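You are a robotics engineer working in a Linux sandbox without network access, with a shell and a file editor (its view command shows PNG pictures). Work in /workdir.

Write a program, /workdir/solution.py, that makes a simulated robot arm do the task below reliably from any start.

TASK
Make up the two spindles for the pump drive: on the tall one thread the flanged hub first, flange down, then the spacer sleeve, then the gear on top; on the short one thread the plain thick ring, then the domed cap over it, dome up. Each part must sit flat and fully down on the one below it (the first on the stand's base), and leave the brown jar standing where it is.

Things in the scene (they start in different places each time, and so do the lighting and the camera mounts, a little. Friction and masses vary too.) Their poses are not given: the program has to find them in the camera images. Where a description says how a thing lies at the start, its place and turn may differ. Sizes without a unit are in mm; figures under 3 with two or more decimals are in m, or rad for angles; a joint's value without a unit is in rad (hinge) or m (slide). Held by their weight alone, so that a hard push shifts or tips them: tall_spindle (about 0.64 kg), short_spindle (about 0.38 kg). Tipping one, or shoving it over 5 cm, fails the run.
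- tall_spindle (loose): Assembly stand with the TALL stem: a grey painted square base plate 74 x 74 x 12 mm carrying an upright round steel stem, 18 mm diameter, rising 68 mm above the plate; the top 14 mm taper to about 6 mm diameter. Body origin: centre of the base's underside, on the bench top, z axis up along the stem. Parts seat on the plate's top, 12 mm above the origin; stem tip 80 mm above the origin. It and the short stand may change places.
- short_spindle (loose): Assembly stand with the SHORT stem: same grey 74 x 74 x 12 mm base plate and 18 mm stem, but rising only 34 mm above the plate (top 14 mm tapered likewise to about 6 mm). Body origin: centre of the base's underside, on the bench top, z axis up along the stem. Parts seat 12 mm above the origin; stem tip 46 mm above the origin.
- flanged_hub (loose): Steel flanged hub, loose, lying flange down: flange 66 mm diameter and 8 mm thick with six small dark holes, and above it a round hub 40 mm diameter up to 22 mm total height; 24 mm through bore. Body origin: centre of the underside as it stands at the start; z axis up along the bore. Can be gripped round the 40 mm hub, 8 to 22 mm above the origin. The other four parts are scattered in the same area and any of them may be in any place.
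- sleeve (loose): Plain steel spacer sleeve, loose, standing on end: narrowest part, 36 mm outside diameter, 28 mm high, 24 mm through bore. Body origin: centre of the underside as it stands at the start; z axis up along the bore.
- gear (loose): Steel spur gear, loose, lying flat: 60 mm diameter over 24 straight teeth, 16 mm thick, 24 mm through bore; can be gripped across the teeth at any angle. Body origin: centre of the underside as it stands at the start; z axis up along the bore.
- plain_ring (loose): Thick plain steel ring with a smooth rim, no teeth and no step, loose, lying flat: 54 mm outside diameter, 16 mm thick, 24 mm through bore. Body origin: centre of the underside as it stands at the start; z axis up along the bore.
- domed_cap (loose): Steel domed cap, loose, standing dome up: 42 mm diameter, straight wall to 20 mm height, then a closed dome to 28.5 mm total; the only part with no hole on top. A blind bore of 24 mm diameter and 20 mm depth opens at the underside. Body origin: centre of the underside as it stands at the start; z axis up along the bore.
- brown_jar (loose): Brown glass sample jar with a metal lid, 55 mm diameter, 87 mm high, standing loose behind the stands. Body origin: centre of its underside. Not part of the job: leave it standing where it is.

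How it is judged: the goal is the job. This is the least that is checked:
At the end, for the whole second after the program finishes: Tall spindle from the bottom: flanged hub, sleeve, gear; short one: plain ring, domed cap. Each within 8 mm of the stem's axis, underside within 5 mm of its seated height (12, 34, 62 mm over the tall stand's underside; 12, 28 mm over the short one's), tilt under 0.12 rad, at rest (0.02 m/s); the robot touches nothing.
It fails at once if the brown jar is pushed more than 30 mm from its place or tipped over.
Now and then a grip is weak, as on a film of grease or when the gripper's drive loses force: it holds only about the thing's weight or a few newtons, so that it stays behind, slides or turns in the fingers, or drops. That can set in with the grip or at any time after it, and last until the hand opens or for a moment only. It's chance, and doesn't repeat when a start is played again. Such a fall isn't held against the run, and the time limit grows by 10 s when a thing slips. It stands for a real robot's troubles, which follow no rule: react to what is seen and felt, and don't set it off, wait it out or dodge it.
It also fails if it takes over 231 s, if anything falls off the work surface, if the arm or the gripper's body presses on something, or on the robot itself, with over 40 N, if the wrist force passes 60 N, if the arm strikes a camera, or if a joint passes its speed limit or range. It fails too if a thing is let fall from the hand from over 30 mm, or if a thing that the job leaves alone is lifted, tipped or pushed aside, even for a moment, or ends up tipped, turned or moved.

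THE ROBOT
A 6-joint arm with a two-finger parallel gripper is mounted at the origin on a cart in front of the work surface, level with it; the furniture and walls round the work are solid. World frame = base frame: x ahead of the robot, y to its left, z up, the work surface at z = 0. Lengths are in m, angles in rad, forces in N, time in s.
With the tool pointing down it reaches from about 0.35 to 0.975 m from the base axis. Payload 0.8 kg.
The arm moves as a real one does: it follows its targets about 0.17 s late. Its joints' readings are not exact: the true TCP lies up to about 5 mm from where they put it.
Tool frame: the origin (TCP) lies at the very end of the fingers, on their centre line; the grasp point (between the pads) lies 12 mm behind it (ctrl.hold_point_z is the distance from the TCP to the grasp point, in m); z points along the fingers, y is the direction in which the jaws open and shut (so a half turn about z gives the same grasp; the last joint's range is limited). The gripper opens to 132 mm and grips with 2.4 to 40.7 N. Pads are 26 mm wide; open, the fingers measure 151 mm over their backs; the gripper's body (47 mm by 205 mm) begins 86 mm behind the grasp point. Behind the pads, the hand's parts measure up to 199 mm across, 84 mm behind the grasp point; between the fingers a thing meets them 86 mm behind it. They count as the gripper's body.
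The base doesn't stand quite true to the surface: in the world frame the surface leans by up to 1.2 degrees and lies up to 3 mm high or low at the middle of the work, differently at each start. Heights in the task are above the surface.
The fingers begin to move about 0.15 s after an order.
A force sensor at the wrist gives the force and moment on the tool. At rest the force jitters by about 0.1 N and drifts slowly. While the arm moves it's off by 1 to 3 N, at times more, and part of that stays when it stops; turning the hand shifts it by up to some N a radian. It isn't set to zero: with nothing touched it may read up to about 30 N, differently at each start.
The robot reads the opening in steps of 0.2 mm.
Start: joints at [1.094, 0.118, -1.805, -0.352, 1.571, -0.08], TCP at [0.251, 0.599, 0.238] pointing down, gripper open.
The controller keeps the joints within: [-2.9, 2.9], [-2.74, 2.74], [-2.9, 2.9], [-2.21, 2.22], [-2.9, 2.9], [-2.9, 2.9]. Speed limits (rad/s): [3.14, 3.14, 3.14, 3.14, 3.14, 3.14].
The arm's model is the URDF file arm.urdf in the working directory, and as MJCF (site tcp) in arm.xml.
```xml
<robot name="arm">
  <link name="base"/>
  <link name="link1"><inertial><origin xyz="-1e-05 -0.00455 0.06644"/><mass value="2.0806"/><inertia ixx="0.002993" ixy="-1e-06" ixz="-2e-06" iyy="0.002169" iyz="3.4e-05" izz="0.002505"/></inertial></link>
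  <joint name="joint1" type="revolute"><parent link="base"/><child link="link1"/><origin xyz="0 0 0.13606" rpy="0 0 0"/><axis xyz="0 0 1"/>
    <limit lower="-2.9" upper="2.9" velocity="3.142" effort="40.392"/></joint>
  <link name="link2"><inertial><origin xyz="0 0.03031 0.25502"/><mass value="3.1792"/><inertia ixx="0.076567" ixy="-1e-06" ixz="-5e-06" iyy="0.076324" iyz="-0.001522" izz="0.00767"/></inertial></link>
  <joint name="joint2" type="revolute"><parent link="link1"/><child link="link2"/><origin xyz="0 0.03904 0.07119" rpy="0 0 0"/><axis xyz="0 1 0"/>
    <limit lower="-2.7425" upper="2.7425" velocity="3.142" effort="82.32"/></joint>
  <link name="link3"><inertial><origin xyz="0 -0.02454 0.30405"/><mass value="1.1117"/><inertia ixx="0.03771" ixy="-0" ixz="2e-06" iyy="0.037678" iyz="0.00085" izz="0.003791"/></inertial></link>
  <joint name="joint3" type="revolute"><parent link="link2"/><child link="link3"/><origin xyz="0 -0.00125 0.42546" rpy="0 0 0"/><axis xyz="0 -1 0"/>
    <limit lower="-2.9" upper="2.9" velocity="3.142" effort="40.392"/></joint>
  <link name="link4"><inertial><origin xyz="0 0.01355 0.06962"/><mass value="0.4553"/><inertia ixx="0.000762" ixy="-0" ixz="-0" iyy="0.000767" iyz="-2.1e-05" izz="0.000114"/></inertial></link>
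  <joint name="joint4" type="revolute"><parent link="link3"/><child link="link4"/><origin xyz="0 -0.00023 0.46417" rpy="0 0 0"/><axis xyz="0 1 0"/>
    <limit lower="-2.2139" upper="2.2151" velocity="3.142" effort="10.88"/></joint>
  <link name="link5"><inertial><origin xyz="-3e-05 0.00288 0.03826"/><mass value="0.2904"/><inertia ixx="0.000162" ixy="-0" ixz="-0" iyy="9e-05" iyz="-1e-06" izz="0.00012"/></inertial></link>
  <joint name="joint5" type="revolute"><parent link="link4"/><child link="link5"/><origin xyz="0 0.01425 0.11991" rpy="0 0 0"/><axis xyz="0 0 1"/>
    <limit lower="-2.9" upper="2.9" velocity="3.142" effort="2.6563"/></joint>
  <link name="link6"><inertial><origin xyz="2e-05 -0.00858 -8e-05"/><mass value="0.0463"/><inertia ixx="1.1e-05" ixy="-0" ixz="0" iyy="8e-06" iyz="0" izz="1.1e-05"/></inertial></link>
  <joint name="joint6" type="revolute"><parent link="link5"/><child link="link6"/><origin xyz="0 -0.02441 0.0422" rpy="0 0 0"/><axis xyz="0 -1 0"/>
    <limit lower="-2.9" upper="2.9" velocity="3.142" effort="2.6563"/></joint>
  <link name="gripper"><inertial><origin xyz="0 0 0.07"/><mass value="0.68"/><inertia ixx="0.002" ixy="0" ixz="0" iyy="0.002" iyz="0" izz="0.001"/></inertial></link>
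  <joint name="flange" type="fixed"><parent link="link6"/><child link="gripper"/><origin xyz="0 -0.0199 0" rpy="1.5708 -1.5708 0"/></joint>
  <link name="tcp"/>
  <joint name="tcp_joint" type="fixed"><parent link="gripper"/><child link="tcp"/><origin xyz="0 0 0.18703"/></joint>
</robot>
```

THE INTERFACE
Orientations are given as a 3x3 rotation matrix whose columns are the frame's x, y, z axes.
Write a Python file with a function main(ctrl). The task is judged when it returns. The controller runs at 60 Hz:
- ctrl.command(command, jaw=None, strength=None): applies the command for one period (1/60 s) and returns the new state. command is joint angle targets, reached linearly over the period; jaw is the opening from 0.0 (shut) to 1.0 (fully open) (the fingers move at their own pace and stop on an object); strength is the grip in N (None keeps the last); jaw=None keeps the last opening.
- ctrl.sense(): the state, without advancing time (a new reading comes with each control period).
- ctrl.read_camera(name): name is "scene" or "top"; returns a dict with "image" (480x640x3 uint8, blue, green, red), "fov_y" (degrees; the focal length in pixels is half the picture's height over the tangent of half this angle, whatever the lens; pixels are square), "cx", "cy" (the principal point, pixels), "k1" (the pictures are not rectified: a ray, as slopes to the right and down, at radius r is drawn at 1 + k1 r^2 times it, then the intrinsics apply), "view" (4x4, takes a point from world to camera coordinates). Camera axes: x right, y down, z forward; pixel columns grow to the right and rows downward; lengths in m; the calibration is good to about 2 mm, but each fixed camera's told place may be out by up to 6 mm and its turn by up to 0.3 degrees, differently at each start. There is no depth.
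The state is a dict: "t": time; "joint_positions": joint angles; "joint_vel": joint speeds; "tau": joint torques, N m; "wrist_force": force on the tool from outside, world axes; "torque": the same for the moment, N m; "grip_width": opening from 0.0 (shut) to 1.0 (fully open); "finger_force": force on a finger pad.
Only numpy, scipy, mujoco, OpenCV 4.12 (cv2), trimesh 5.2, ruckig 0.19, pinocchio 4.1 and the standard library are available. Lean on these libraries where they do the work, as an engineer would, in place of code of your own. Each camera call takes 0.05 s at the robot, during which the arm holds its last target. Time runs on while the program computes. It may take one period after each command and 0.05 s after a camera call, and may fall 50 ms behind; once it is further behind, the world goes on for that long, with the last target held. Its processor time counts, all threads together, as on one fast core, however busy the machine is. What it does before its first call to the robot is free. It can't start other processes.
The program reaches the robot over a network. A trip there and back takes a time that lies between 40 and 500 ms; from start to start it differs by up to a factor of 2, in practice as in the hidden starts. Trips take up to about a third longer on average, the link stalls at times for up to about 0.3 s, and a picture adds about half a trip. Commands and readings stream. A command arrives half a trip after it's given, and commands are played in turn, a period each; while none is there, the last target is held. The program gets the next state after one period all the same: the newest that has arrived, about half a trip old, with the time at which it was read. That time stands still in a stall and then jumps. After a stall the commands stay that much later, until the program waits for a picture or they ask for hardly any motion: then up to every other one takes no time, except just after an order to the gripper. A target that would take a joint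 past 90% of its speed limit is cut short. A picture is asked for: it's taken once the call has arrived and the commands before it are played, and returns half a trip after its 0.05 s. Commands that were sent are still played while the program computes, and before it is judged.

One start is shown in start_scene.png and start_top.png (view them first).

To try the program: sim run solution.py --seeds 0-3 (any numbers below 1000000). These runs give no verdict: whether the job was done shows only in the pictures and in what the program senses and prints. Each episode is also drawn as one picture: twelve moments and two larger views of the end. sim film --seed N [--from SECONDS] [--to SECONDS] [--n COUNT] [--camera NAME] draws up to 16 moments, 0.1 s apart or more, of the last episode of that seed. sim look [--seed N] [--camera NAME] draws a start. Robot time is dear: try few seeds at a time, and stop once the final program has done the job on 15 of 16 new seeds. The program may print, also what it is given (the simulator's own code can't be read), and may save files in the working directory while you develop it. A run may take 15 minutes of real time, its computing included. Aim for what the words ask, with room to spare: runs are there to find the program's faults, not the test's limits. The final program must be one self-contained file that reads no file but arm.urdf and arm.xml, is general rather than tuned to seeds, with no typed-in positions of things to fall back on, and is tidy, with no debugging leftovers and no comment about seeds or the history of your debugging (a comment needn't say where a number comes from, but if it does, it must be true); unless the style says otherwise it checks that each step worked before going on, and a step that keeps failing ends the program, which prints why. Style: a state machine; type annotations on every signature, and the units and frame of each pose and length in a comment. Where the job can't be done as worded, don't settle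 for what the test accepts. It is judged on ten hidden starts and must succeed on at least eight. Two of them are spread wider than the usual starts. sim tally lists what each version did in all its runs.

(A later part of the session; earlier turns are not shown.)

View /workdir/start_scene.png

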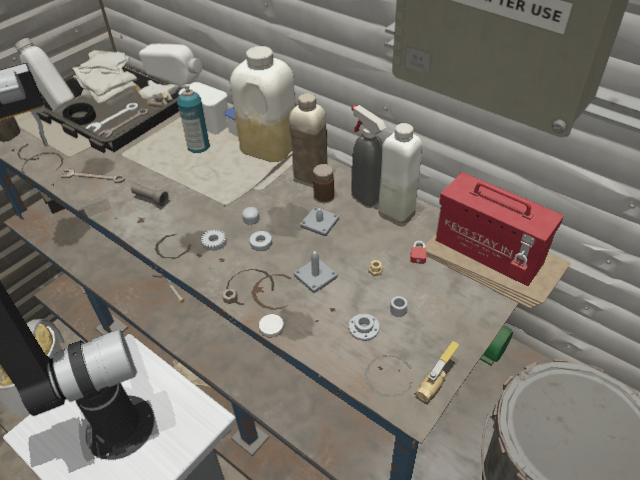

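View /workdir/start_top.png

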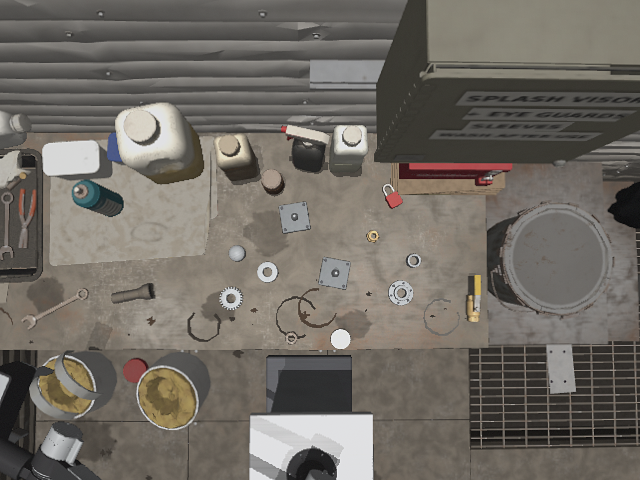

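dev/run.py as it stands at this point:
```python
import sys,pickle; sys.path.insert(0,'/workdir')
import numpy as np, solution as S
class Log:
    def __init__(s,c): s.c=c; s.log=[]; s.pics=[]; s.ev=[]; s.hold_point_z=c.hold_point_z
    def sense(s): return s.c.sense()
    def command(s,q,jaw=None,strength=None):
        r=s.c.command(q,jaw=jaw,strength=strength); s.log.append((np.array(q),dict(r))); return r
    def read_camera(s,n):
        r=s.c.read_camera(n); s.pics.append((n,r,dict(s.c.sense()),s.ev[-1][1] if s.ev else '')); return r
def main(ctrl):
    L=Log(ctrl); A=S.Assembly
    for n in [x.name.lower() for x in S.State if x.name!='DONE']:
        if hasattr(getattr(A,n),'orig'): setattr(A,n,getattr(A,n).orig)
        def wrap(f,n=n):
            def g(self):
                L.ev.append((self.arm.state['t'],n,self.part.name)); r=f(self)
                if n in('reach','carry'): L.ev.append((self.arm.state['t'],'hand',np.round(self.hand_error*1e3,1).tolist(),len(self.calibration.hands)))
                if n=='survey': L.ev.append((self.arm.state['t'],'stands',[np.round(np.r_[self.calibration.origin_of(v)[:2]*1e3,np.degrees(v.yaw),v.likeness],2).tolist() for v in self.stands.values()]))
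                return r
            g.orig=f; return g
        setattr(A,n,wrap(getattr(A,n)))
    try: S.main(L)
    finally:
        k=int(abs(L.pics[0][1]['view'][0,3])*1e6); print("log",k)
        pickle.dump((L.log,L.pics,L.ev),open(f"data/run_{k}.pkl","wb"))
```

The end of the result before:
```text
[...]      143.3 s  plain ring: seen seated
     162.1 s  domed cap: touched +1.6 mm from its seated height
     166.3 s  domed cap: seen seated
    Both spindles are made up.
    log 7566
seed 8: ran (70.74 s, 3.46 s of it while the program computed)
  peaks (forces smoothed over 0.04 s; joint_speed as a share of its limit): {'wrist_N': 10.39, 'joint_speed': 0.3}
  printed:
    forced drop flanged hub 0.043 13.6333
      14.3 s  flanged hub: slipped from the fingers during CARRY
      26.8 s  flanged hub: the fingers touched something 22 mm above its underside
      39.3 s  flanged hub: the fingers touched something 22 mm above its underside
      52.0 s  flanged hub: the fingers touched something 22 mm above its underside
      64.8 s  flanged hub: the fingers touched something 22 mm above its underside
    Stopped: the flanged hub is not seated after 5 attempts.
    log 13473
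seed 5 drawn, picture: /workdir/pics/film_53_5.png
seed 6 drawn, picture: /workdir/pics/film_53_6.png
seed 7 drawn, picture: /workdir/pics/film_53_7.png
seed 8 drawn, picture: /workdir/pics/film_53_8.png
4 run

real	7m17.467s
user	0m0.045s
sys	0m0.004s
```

```bash
cd /workdir; cat > dev/surv.py <<'E'
import sys,pickle,cv2,numpy as np
rows=[]
for a in sys.argv[1:]:
    k,i=a.split(':'); log,pics,ev=pickle.load(open(f"data/run_{k}.pkl","rb")); sv=[p for p in pics if p[3]=='survey']; i=int(i)
    rows.append(np.hstack([cv2.resize(sv[2*i][1]['image'][180:350,190:430],None,fx=3,fy=3,interpolation=cv2.INTER_CUBIC),cv2.resize(sv[2*i+1][1]['image'][170:340,180:420],None,fx=3,fy=3,interpolation=cv2.INTER_CUBIC)]))
cv2.imwrite('pics/z1.png',np.vstack(rows))
E
python dev/surv.py 15968:2 13473:1 17243:2 7566:4; sim film --seed 5 --from 41.8 --to 43.3 --n 12
```

View /workdir/pics/z1.png

```text
picture: /workdir/pics/part_0_5.png
```

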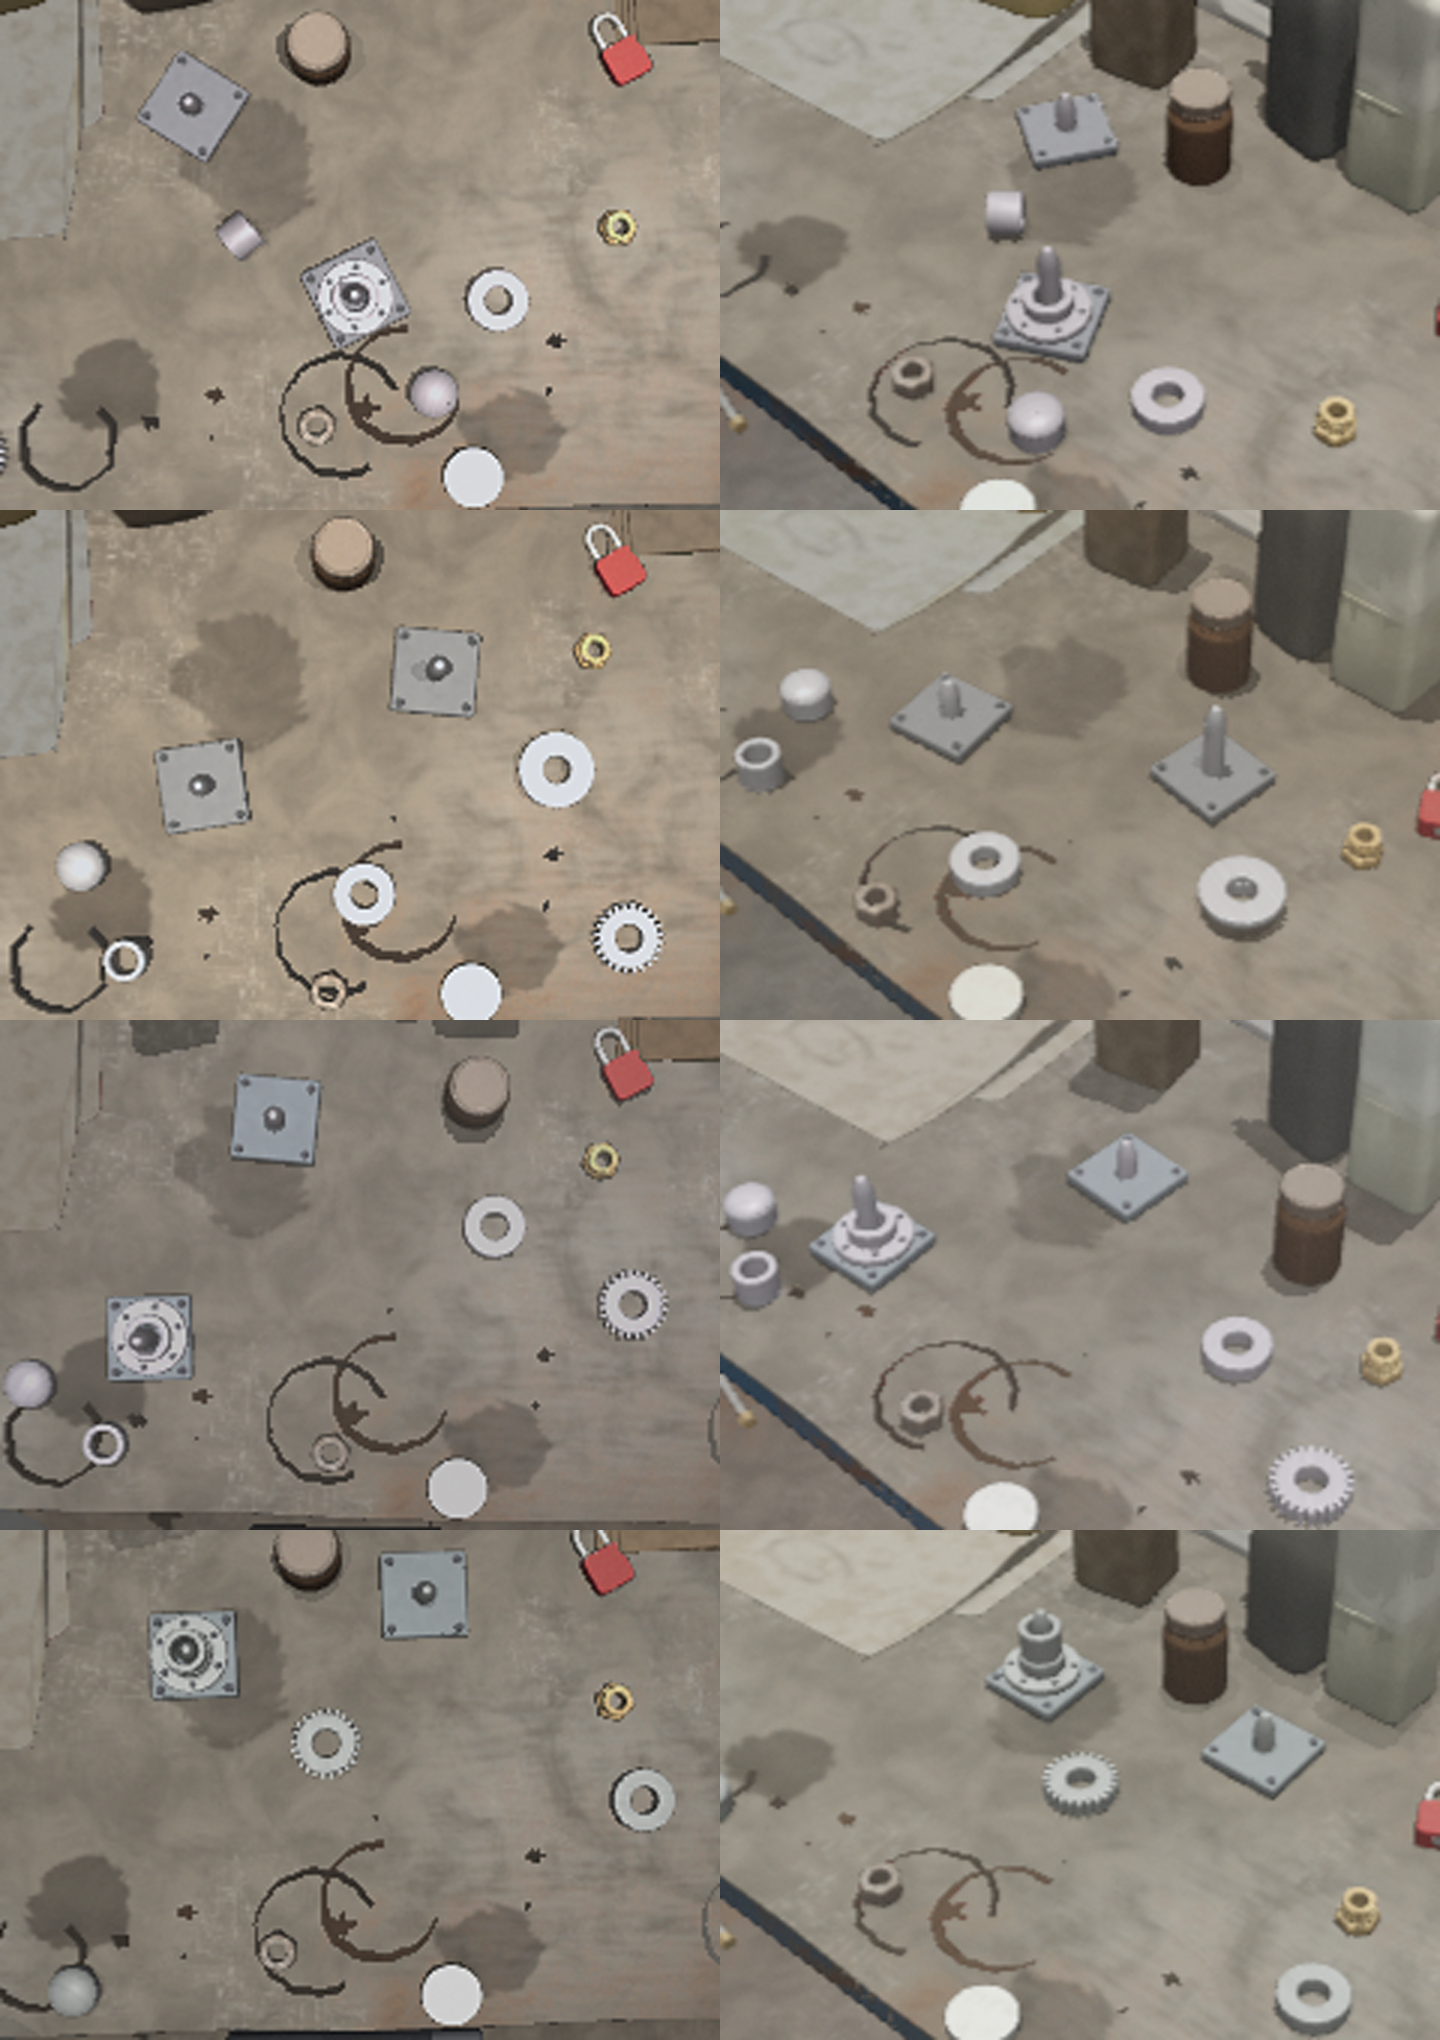

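```bash
cd /workdir; time sim run dev/run.py --seeds 100-107 | grep -v "seen seated" | grep -v drawn
```

```text
seed 100: ran (141.07 s, 4.41 s of it while the program computed)
  peaks (forces smoothed over 0.04 s; joint_speed as a share of its limit): {'wrist_N': 6.26, 'joint_speed': 0.44}
  printed:
      25.0 s  flanged hub: touched -0.2 mm from its seated height
      52.4 s  sleeve: touched -1.2 mm from its seated height
      74.9 s  gear: touched +0.1 mm from its seated height
      98.4 s  plain ring: touched +0.2 mm from its seated height
     112.5 s  domed cap: slipped from the fingers during CARRY
     134.6 s  domed cap: touched +1.4 mm from its seated height
    Both spindles are made up.
    log 26611
seed 101: ran (122.02 s, 3.8 s of it while the program computed)
  peaks (forces smoothed over 0.04 s; joint_speed as a share of its limit): {'wrist_N': 5.77, 'joint_speed': 0.29}
  printed:
      24.8 s  flanged hub: touched +2.5 mm from its seated height
      49.0 s  sleeve: touched -0.1 mm from its seated height
      70.4 s  gear: touched +0.4 mm from its seated height
      92.8 s  plain ring: touched -0.3 mm from its seated height
     115.9 s  domed cap: touched +0.1 mm from its seated height
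    Both spindles are made up.
    log 16822
seed 102: ran (135.04 s, 3.66 s of it while the program computed)
  peaks (forces smoothed over 0.04 s; joint_speed as a share of its limit): {'wrist_N': 7.98, 'joint_speed': 0.31}
  printed:
      26.6 s  flanged hub: touched -0.3 mm from its seated height
      53.0 s  sleeve: touched +0.5 mm from its seated height
      77.4 s  gear: touched -0.3 mm from its seated height
     102.6 s  plain ring: touched +0.7 mm from its seated height
     128.2 s  domed cap: touched +0.7 mm from its seated height
    Both spindles are made up.
    log 43498
seed 103: ran (140.3 s, 3.65 s of it while the program computed)
  peaks (forces smoothed over 0.04 s; joint_speed as a share of its limit): {'wrist_N': 6.55, 'joint_speed': 0.37}
  printed:
      25.4 s  flanged hub: touched -1.0 mm from its seated height
      52.5 s  sleeve: touched -0.5 mm from its seated height
      77.8 s  gear: touched -0.5 mm from its seated height
     105.1 s  plain ring: touched -1.0 mm from its seated height
     133.5 s  domed cap: touched -1.2 mm from its seated height
    Both spindles are made up.
    log 2458
seed 104: ran (128.79 s, 3.98 s of it while the program computed)
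  peaks (forces smoothed over 0.04 s; joint_speed as a share of its limit): {'wrist_N': 6.18, 'joint_speed': 0.43}
  printed:
      25.2 s  flanged hub: touched -0.1 mm from its seated height
      50.0 s  sleeve: touched -0.3 mm from its seated height
      73.8 s  gear: touched -0.1 mm from its seated height
      98.6 s  plain ring: touched -0.5 mm from its seated height
     122.5 s  domed cap: touched +0.4 mm from its seated height
    Both spindles are made up.
    log 21334
seed 105: ran (131.97 s, 3.88 s of it while the program computed)
  peaks (forces smoothed over 0.04 s; joint_speed as a share of its limit): {'wrist_N': 6.9, 'joint_speed': 0.37}
  printed:
      24.5 s  flanged hub: touched -0.3 mm from its seated height
      52.6 s  sleeve: touched +1.2 mm from its seated height
      75.7 s  gear: touched -0.2 mm from its seated height
     101.0 s  plain ring: touched +0.8 mm from its seated height
     125.8 s  domed cap: touched +0.6 mm from its seated height
    Both spindles are made up.
    log 48208
seed 106: ran (35.33 s, 2.14 s of it while the program computed)
  peaks (forces smoothed over 0.04 s; joint_speed as a share of its limit): {'wrist_N': 7.68, 'joint_speed': 0.33}
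  printed:
      27.1 s  flanged hub: touched +0.9 mm from its seated height
    Stopped: cannot find the flanged hub standing upright.
    log 29648
seed 107: ran (136.73 s, 4.18 s of it while the program computed)
  peaks (forces smoothed over 0.04 s; joint_speed as a share of its limit): {'wrist_N': 6.24, 'joint_speed': 0.29}
  printed:
      26.6 s  flanged hub: touched +0.2 mm from its seated height
      53.9 s  sleeve: touched -0.1 mm from its seated height
      79.1 s  gear: touched -0.4 mm from its seated height
     105.7 s  plain ring: touched -0.5 mm from its seated height
     130.5 s  domed cap: touched -0.3 mm from its seated height
    Both spindles are made up.
    log 19169
8 run

real	7m38.005s
user	0m0.045s
sys	0m0.016s
```

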